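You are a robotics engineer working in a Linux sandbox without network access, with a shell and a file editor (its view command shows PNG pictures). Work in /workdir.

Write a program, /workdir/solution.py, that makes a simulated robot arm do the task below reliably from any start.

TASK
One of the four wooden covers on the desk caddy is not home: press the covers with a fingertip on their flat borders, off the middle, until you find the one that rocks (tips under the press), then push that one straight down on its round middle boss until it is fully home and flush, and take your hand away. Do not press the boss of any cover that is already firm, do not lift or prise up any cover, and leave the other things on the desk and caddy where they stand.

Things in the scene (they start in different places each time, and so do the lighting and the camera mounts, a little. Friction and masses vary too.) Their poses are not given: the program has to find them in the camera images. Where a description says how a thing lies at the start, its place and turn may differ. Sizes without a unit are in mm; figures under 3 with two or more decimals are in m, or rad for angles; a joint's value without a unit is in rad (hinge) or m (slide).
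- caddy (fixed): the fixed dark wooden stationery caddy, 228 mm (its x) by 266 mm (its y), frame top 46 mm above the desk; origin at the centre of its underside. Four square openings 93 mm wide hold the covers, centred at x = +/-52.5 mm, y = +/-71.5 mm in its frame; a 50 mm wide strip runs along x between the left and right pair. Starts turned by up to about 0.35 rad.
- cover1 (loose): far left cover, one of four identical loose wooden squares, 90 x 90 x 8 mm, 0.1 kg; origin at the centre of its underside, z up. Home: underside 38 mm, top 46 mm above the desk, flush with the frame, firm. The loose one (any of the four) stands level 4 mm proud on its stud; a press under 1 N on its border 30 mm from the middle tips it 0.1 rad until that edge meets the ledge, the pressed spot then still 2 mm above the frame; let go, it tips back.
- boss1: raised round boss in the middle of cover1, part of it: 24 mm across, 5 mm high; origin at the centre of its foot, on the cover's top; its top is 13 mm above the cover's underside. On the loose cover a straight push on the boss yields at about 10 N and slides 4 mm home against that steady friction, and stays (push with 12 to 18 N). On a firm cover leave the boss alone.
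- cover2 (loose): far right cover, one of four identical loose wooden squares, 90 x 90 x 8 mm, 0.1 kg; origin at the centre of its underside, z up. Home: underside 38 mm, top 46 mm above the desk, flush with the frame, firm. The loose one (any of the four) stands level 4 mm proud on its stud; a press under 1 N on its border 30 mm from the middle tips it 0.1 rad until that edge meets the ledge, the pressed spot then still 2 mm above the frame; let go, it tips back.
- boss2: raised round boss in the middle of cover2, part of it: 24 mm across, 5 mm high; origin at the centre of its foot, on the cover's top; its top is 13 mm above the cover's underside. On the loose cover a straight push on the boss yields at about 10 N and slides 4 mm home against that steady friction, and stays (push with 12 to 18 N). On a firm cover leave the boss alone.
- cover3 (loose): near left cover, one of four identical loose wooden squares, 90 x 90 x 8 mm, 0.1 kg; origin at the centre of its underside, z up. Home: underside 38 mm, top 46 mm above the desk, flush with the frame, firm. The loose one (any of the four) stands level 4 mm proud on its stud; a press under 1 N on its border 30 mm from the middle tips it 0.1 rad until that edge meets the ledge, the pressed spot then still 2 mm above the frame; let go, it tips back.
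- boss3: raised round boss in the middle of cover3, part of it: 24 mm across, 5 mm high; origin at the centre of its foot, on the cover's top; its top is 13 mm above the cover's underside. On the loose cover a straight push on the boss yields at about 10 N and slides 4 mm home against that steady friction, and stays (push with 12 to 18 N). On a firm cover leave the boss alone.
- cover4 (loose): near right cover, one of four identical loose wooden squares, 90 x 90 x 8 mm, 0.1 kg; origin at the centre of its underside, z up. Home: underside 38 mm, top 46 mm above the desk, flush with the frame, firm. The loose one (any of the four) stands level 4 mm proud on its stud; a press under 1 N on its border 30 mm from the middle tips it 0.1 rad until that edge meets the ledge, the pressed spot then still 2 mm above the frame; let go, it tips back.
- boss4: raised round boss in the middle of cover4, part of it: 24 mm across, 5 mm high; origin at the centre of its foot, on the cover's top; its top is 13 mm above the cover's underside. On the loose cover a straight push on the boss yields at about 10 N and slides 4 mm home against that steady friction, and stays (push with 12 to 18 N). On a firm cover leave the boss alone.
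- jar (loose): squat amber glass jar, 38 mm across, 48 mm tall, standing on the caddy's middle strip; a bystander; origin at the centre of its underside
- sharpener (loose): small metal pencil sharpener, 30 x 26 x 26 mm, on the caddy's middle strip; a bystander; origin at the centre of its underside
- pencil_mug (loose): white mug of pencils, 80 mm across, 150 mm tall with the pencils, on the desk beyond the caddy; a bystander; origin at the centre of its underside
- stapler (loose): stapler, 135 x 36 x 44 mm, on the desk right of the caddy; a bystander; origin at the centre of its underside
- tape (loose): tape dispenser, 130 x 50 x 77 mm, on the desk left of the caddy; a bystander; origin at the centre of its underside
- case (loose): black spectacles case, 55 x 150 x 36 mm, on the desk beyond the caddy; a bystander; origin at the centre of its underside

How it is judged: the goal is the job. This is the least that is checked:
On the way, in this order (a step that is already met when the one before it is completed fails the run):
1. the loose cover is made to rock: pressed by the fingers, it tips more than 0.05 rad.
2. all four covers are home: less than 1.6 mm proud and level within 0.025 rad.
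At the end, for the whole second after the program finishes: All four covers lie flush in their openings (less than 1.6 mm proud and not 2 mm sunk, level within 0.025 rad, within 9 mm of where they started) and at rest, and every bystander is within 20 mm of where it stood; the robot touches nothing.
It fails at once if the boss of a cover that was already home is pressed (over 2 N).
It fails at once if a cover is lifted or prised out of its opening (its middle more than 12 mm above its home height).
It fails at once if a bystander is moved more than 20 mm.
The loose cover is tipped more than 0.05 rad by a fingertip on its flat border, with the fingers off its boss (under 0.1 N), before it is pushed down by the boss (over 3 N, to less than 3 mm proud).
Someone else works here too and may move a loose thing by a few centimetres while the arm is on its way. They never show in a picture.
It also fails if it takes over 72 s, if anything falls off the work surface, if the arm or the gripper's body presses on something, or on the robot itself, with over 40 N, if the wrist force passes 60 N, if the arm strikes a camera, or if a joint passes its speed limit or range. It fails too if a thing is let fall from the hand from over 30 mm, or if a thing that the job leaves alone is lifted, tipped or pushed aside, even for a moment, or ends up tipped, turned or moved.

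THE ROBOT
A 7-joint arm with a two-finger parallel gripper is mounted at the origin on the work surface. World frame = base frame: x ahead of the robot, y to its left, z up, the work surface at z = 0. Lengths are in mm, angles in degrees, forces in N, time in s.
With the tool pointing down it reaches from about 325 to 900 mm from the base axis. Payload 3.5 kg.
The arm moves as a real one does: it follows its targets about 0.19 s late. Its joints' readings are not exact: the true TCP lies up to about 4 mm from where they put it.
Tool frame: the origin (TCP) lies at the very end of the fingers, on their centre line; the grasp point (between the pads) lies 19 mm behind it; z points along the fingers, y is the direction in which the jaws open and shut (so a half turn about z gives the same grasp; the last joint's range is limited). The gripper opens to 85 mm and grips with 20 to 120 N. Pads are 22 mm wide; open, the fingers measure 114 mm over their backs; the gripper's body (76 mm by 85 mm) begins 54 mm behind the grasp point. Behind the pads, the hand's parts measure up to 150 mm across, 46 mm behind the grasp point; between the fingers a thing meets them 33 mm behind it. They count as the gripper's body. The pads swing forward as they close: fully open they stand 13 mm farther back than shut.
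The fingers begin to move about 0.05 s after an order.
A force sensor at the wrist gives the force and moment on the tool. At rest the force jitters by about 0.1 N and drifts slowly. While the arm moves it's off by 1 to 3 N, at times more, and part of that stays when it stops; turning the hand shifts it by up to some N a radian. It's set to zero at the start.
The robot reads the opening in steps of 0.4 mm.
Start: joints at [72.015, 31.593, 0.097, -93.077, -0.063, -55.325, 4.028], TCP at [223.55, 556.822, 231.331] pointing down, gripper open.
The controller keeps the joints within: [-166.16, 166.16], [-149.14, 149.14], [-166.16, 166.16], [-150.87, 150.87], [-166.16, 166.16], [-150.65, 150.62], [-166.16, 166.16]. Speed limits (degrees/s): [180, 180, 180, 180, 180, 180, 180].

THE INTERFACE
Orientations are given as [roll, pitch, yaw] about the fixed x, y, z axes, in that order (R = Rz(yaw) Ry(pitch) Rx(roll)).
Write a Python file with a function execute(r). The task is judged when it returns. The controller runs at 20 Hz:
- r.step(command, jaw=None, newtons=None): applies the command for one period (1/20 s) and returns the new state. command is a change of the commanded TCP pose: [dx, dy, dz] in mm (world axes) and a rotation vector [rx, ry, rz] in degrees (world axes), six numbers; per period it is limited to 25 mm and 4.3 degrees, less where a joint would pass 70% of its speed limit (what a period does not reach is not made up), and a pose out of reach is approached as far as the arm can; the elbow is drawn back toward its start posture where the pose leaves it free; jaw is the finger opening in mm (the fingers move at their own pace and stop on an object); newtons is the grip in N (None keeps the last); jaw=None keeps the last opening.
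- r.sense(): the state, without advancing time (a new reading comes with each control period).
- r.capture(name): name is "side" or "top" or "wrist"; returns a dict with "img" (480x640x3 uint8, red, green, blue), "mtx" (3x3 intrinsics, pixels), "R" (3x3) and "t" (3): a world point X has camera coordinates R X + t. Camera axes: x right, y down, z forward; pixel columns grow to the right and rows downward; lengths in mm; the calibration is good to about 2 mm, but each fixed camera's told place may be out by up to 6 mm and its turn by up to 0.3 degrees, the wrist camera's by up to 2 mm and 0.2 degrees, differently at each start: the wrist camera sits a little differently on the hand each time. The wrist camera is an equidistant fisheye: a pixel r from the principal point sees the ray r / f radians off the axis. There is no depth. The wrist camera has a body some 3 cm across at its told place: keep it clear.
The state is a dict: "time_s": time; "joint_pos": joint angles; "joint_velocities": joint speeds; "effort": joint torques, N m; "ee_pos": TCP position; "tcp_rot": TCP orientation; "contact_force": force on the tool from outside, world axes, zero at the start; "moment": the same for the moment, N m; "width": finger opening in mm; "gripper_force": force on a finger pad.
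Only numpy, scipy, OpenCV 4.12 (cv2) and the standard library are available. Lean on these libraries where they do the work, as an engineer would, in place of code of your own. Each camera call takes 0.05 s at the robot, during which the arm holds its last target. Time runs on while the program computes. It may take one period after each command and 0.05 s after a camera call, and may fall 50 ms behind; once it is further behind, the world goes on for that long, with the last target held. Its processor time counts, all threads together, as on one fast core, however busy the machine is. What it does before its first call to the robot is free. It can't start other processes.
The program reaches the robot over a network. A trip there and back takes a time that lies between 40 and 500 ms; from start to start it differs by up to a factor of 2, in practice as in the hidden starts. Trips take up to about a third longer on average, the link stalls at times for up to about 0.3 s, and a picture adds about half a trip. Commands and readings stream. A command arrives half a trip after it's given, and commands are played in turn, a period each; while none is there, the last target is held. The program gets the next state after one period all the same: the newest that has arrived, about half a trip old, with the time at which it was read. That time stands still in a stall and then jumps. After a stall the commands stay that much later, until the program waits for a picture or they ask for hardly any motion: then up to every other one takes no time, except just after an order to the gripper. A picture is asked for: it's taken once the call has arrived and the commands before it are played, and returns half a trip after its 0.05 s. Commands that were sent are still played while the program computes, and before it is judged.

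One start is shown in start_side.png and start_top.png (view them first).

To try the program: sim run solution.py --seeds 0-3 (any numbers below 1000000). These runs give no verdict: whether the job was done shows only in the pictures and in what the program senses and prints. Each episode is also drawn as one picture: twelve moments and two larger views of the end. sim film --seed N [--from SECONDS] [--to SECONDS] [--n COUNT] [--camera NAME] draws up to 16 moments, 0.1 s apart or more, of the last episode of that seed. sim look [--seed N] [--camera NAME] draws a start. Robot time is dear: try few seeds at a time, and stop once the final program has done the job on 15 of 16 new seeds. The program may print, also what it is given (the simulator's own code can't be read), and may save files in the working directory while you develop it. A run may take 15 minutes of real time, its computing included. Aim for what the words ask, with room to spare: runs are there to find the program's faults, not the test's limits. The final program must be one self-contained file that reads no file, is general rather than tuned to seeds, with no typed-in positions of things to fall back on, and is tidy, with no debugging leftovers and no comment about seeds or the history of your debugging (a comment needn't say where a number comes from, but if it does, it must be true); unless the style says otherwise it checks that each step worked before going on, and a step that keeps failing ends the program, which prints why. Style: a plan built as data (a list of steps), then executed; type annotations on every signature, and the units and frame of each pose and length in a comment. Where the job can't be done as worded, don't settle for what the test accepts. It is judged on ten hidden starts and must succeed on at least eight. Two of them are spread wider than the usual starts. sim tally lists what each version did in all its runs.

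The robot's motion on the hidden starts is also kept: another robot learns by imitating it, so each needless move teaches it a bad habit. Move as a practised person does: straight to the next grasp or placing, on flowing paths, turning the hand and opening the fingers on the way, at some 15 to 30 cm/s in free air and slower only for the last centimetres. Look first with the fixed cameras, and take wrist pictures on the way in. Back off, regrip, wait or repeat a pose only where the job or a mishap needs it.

View /workdir/start_side.png

View /workdir/start_top.png

```bash
cd /workdir; ls -la; sim --help; nproc; python3 -V
```

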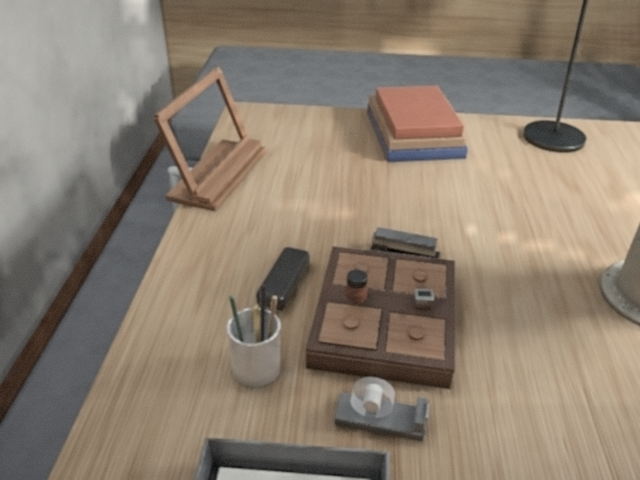

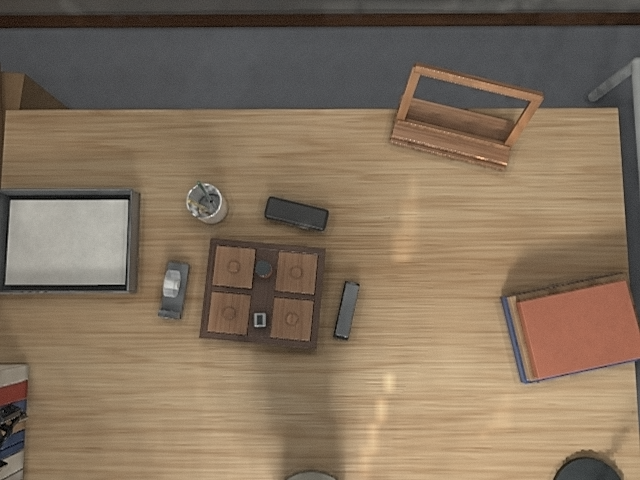

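```text
total 796
drwxr-xr-x  3 agent agent   4096 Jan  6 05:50 .
drwxr-xr-x 23 root  root    4096 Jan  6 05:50 ..
drwxr-xr-x  2 agent agent   4096 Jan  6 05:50 pics
-rw-r--r--  1 agent agent 387429 Jan  1  1970 start_side.png
-rw-r--r--  1 agent agent 410597 Jan  1  1970 start_top.png
usage: sim [-h] {run,look,film,tally} ...

positional arguments:
  {run,look,film,tally}

options:
  -h, --help            show this help message and exit
4
Python 3.13.15
```

```bash
cd /workdir; for c in run look film tally; do sim $c --help; done; ls pics; sim look --seed 1; sim look --seed 1 --camera wrist; ls pics
```

```text
usage: sim run [-h] [--seeds SEEDS] [--film] program

positional arguments:
  program

options:
  -h, --help     show this help message and exit
  --seeds SEEDS
  --film
usage: sim look [-h] [--seed SEED] [--camera CAMERA]

options:
  -h, --help       show this help message and exit
  --seed SEED
  --camera CAMERA
usage: sim film [-h] [--seed SEED] [--from START] [--to STOP] [--n N]
                [--camera CAMERA]

options:
  -h, --help       show this help message and exit
  --seed SEED
  --from START
  --to STOP
  --n N
  --camera CAMERA
usage: sim tally [-h] [program]

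positional arguments:
  program

options:
  -h, --help  show this help message and exit
picture: /workdir/pics/look_1.png
picture: /workdir/pics/look_2.png
look_1.png
look_2.png
```

View /workdir/pics/look_1.png

View /workdir/pics/look_2.png

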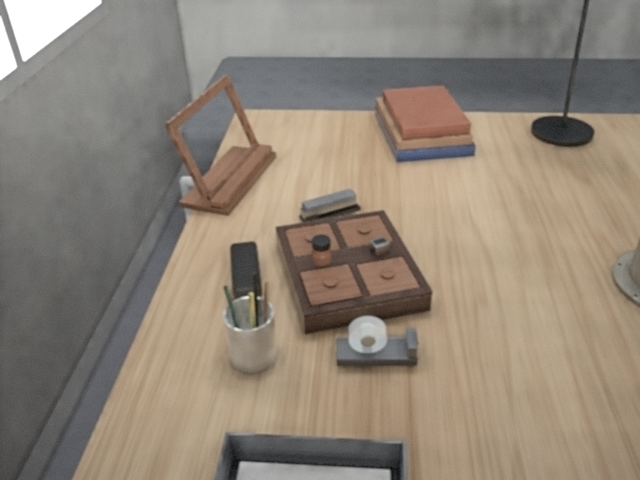

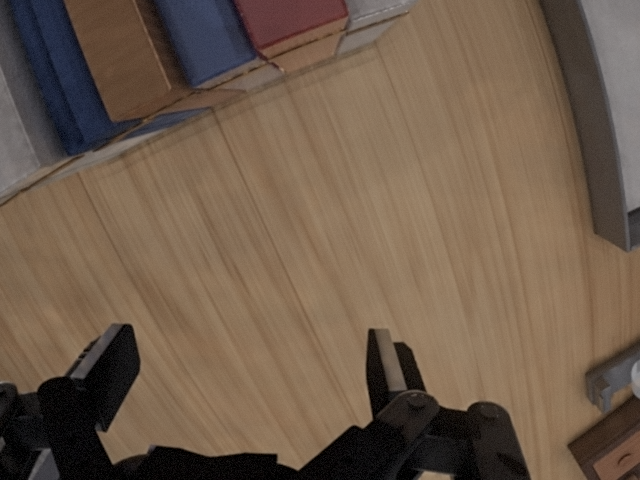

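```bash
cd /workdir; mkdir -p d; cat > probe.py <<'E'
import pickle,time,numpy as np
def execute(r):
    s=r.sense(); print(s)
    o={'s':s}
    for n in('top','side','wrist'):
        o[n]=r.capture(n); print(n,r.sense()['time_s'],{k:np.round(v,3).tolist() for k,v in o[n].items() if k!='img'})
    pickle.dump(o,open('d/start_%d.pkl'%(time.time()*1000),'wb'))
E
sim run probe.py --seeds 0-5; ls d
```

```text
seed 0: ran (1.9 s)
  peaks (forces smoothed over 0.04 s; joint_speed as a share of its limit): {'wrist_N': 0.25, 'joint_speed': 0.0}
  printed:
    {'time_s': 0.0, 'joint_pos': array([ 7.20099145e+01,  3.21015120e+01,  1.85063164e-01, -9.30807435e+01,
            3.07229671e-03, -5.53232410e+01,  4.02839044e+00]), 'joint_velocities': array([-0.2725439 , -0.08205643, -0.20929781,  0.04807485,  0.0126715 ,
            0.18419138,  0.02574935]), 'effort': array([-2.79550449e-01, -6.67772680e+01, -5.67813229e+00,  1.88971144e+01,
           -1.20818938e+00, -9.52160549e-02,  3.24545000e-02]), 'ee_pos': array([222.19235738, 556.32291017, 225.81177906]), 'tcp_rot': array([-179.93471334,    0.51117856,   68.15717199]), 'contact_force': array([0., 0., 0.]), 'moment': array([-0.00352302, -0.00227882, -0.00529918]), 'gripper_force': 0.0, 'width': 85.54}
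    top 0.1417 {'mtx': [[576.821, 0.0, 314.238], [0.0, 576.821, 237.927], [0.0, 0.0, 1.0]], 'R': [[-0.007, -1.0, 0.001], [-0.99, 0.007, -0.139], [0.139, -0.002, -0.99]], 't': [-28.804, 645.491, 1268.327]}
    side 0.375 {'mtx': [[613.834, 0.0, 322.274], [0.0, 613.834, 241.513], [0.0, 0.0, 1.0]], 'R': [[-0.995, -0.101, 0.017], [-0.072, 0.58, -0.811], [0.072, -0.808, -0.584]], 't': [636.851, 112.218, 1106.118]}
    wrist 0.55 {'mtx': [[431.023, 0.0, 313.248], [0.0, 431.023, 241.284], [0.0, 0.0, 1.0]], 'R': [[0.928, -0.372, -0.003], [-0.349, -0.875, 0.336], [-0.127, -0.311, -0.942]], 't': [-21.845, 522.271, 576.496]}
seed 1: ran (1.77 s)
  peaks (forces smoothed over 0.04 s; joint_speed as a share of its limit): {'wrist_N': 0.25, 'joint_speed': 0.0}
  printed:
    {'time_s': 0.0, 'joint_pos': array([ 7.20102138e+01,  3.21017862e+01,  1.84645826e-01, -9.30810414e+01,
            3.15683260e-03, -5.53224495e+01,  4.02779894e+00]), 'joint_velocities': array([-0.25273547, -0.03175012,  0.0491416 ,  0.16526053,  0.02967519,
            0.08137017,  0.06455767]), 'effort': array([-2.74825190e-01, -6.67421076e+01, -5.66122940e+00,  1.89389690e+01,
           -1.17686892e+00, -8.17119923e-02,  3.19039825e-02]), 'ee_pos': array([222.19304322, 556.32306052, 225.80775591]), 'tcp_rot': array([-179.93484437,    0.51094907,   68.15765843]), 'contact_force': array([0., 0., 0.]), 'moment': array([ 0.00522929, -0.01196437,  0.00353978]), 'gripper_force': 0.0, 'width': 85.54}
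    top 0.1083 {'mtx': [[576.821, 0.0, 314.238], [0.0, 576.821, 237.927], [0.0, 0.0, 1.0]], 'R': [[-0.02, -1.0, -0.004], [-0.989, 0.02, -0.147], [0.147, 0.001, -0.989]], 't': [-5.025, 641.138, 1286.763]}
    side 0.2667 {'mtx': [[613.834, 0.0, 322.274], [0.0, 613.834, 241.513], [0.0, 0.0, 1.0]], 'R': [[-0.997, -0.072, -0.018], [-0.028, 0.59, -0.807], [0.069, -0.804, -0.591]], 't': [638.219, 77.963, 1129.05]}
    wrist 0.4417 {'mtx': [[431.023, 0.0, 313.248], [0.0, 431.023, 241.284], [0.0, 0.0, 1.0]], 'R': [[0.928, -0.372, -0.003], [-0.349, -0.875, 0.336], [-0.127, -0.311, -0.942]], 't': [-21.869, 522.285, 576.5]}
seed 2: ran (1.9 s)
  peaks (forces smoothed over 0.04 s; joint_speed as a share of its limit): {'wrist_N': 0.25, 'joint_speed': 0.0}
  printed:
    {'time_s': 0.0, 'joint_pos': array([ 7.20106166e+01,  3.21017965e+01,  1.84838295e-01, -9.30807714e+01,
            2.83125024e-03, -5.53222094e+01,  4.02799837e+00]), 'joint_velocities': array([-0.05264325,  0.02229647, -0.0159346 , -0.05067918,  0.01295318,
            0.01225262,  0.02268509]), 'effort': array([-2.80184757e-01, -6.67743809e+01, -5.71377942e+00,  1.88967309e+01,
           -1.19855680e+00, -9.28297676e-02, -5.57704756e-03]), 'ee_pos': array([222.19026303, 556.3292101 , 225.80914881]), 'tcp_rot': array([-179.93497457,    0.51043865,   68.15821039]), 'contact_force': array([0., 0., 0.]), 'moment': array([ 0.00131698,  0.00687076, -0.00374207]), 'gripper_force': 0.0, 'width': 85.54}
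    top 0.225 {'mtx': [[576.821, 0.0, 314.238], [0.0, 576.821, 237.927], [0.0, 0.0, 1.0]], 'R': [[0.014, -1.0, 0.024], [-0.99, -0.018, -0.143], [0.143, -0.022, -0.989]], 't': [-42.233, 647.877, 1292.201]}
    side 0.375 {'mtx': [[613.834, 0.0, 322.274], [0.0, 613.834, 241.513], [0.0, 0.0, 1.0]], 'R': [[-0.994, -0.109, 0.003], [-0.067, 0.591, -0.804], [0.086, -0.799, -0.595]], 't': [651.241, 111.366, 1134.614]}
    wrist 0.5583 {'mtx': [[431.023, 0.0, 313.248], [0.0, 431.023, 241.284], [0.0, 0.0, 1.0]], 'R': [[0.928, -0.372, -0.003], [-0.349, -0.875, 0.336], [-0.127, -0.311, -0.942]], 't': [-21.842, 522.272, 576.493]}
seed 3: ran (1.71 s)
  peaks (forces smoothed over 0.04 s; joint_speed as a share of its limit): {'wrist_N': 0.25, 'joint_speed': 0.0}
  printed:
    {'time_s': 0.0, 'joint_pos': array([ 7.20103263e+01,  3.21017426e+01,  1.84539401e-01, -9.30808054e+01,
            3.55959821e-03, -5.53226071e+01,  4.02809274e+00]), 'joint_velocities': array([-0.12335109,  0.04903096, -0.12384485, -0.01914001, -0.05267413,
           -0.10387174,  0.00502016]), 'effort': array([-2.44487771e-01, -6.67593661e+01, -5.69542255e+00,  1.88646206e+01,
           -1.19947091e+00, -7.24217805e-02,  3.92421114e-02]), 'ee_pos': array([222.19139581, 556.32469647, 225.80931519]), 'tcp_rot': array([-179.93456664,    0.51084742,   68.15715733]), 'contact_force': array([0., 0., 0.]), 'moment': array([-0.00348032, -0.00483827, -0.00739856]), 'gripper_force': 0.0, 'width': 85.54}
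    top 0.1083 {'mtx': [[576.821, 0.0, 314.238], [0.0, 576.821, 237.927], [0.0, 0.0, 1.0]], 'R': [[0.023, -1.0, -0.006], [-0.993, -0.022, -0.116], [0.116, 0.009, -0.993]], 't': [-22.436, 625.762, 1309.265]}
    side 0.2583 {'mtx': [[613.834, 0.0, 322.274], [0.0, 613.834, 241.513], [0.0, 0.0, 1.0]], 'R': [[-0.995, -0.097, 0.008], [-0.061, 0.558, -0.828], [0.076, -0.824, -0.561]], 't': [621.763, 123.417, 1123.159]}
    wrist 0.375 {'mtx': [[431.023, 0.0, 313.248], [0.0, 431.023, 241.284], [0.0, 0.0, 1.0]], 'R': [[0.928, -0.372, -0.003], [-0.349, -0.875, 0.336], [-0.127, -0.311, -0.942]], 't': [-21.844, 522.27, 576.498]}
seed 4: ran (1.71 s)
  peaks (forces smoothed over 0.04 s; joint_speed as a share of its limit): {'wrist_N': 0.25, 'joint_speed': 0.0}
  printed:
    {'time_s': 0.0, 'joint_pos': array([ 7.20102843e+01,  3.21017988e+01,  1.84753791e-01, -9.30805655e+01,
            3.21925708e-03, -5.53226275e+01,  4.02744334e+00]), 'joint_velocities': array([-0.1762497 , -0.08610934, -0.15930087,  0.08002196, -0.00072139,
           -0.04858578,  0.00466894]), 'effort': array([-2.67566831e-01, -6.68028363e+01, -5.70827131e+00,  1.89031789e+01,
           -1.21546582e+00, -4.65417971e-02, -1.40946536e-02]), 'ee_pos': array([222.192224  , 556.32739012, 225.81005737]), 'tcp_rot': array([-179.93471308,    0.51067161,   68.1581407 ]), 'contact_force': array([0., 0., 0.]), 'moment': array([ 0.0137422 , -0.00987022,  0.01475756]), 'gripper_force': 0.0, 'width': 85.54}
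    top 0.1083 {'mtx': [[576.821, 0.0, 314.238], [0.0, 576.821, 237.927], [0.0, 0.0, 1.0]], 'R': [[0.012, -1.0, -0.012], [-0.989, -0.01, -0.149], [0.149, 0.014, -0.989]], 't': [-21.592, 644.726, 1289.034]}
    side 0.25 {'mtx': [[613.834, 0.0, 322.274], [0.0, 613.834, 241.513], [0.0, 0.0, 1.0]], 'R': [[-0.999, -0.052, 0.006], [-0.036, 0.598, -0.801], [0.039, -0.8, -0.599]], 't': [617.904, 99.407, 1134.681]}
    wrist 0.375 {'mtx': [[431.023, 0.0, 313.248], [0.0, 431.023, 241.284], [0.0, 0.0, 1.0]], 'R': [[0.928, -0.372, -0.003], [-0.349, -0.875, 0.336], [-0.127, -0.311, -0.942]], 't': [-21.844, 522.269, 576.498]}
seed 5: ran (1.92 s)
  peaks (forces smoothed over 0.04 s; joint_speed as a share of its limit): {'wrist_N': 0.25, 'joint_speed': 0.0}
  printed:
    {'time_s': 0.0, 'joint_pos': array([ 7.20103489e+01,  3.21014815e+01,  1.84675978e-01, -9.30812618e+01,
            3.27610535e-03, -5.53230036e+01,  4.02735270e+00]), 'joint_velocities': array([-0.20352549, -0.14603102, -0.05592079,  0.0459632 ,  0.00703457,
           -0.19229659, -0.07386853]), 'effort': array([-2.52901510e-01, -6.68113762e+01, -5.67604623e+00,  1.88484364e+01,
           -1.22181060e+00, -1.01561800e-01,  4.68029337e-02]), 'ee_pos': array([222.18942061, 556.31926966, 225.80959007]), 'tcp_rot': array([-179.93476081,    0.51142514,   68.15819867]), 'contact_force': array([0., 0., 0.]), 'moment': array([-0.00116137,  0.00310863,  0.00498317]), 'gripper_force': 0.0, 'width': 85.54}
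    top 0.1 {'mtx': [[576.821, 0.0, 314.238], [0.0, 576.821, 237.927], [0.0, 0.0, 1.0]], 'R': [[-0.016, -1.0, 0.015], [-0.991, 0.014, -0.135], [0.135, -0.017, -0.991]], 't': [-20.349, 634.827, 1283.629]}
    side 0.4583 {'mtx': [[613.834, 0.0, 322.274], [0.0, 613.834, 241.513], [0.0, 0.0, 1.0]], 'R': [[-0.996, -0.082, -0.023], [-0.029, 0.578, -0.815], [0.079, -0.812, -0.579]], 't': [632.849, 101.725, 1122.785]}
    wrist 0.5833 {'mtx': [[431.023, 0.0, 313.248], [0.0, 431.023, 241.284], [0.0, 0.0, 1.0]], 'R': [[0.928, -0.372, -0.003], [-0.349, -0.875, 0.336], [-0.127, -0.311, -0.942]], 't': [-21.858, 522.276, 576.499]}
6 run
start_1799214703051.pkl
start_1799214704587.pkl
start_1799214704611.pkl
start_1799214704840.pkl
start_1799214708054.pkl
start_1799214709862.pkl
```

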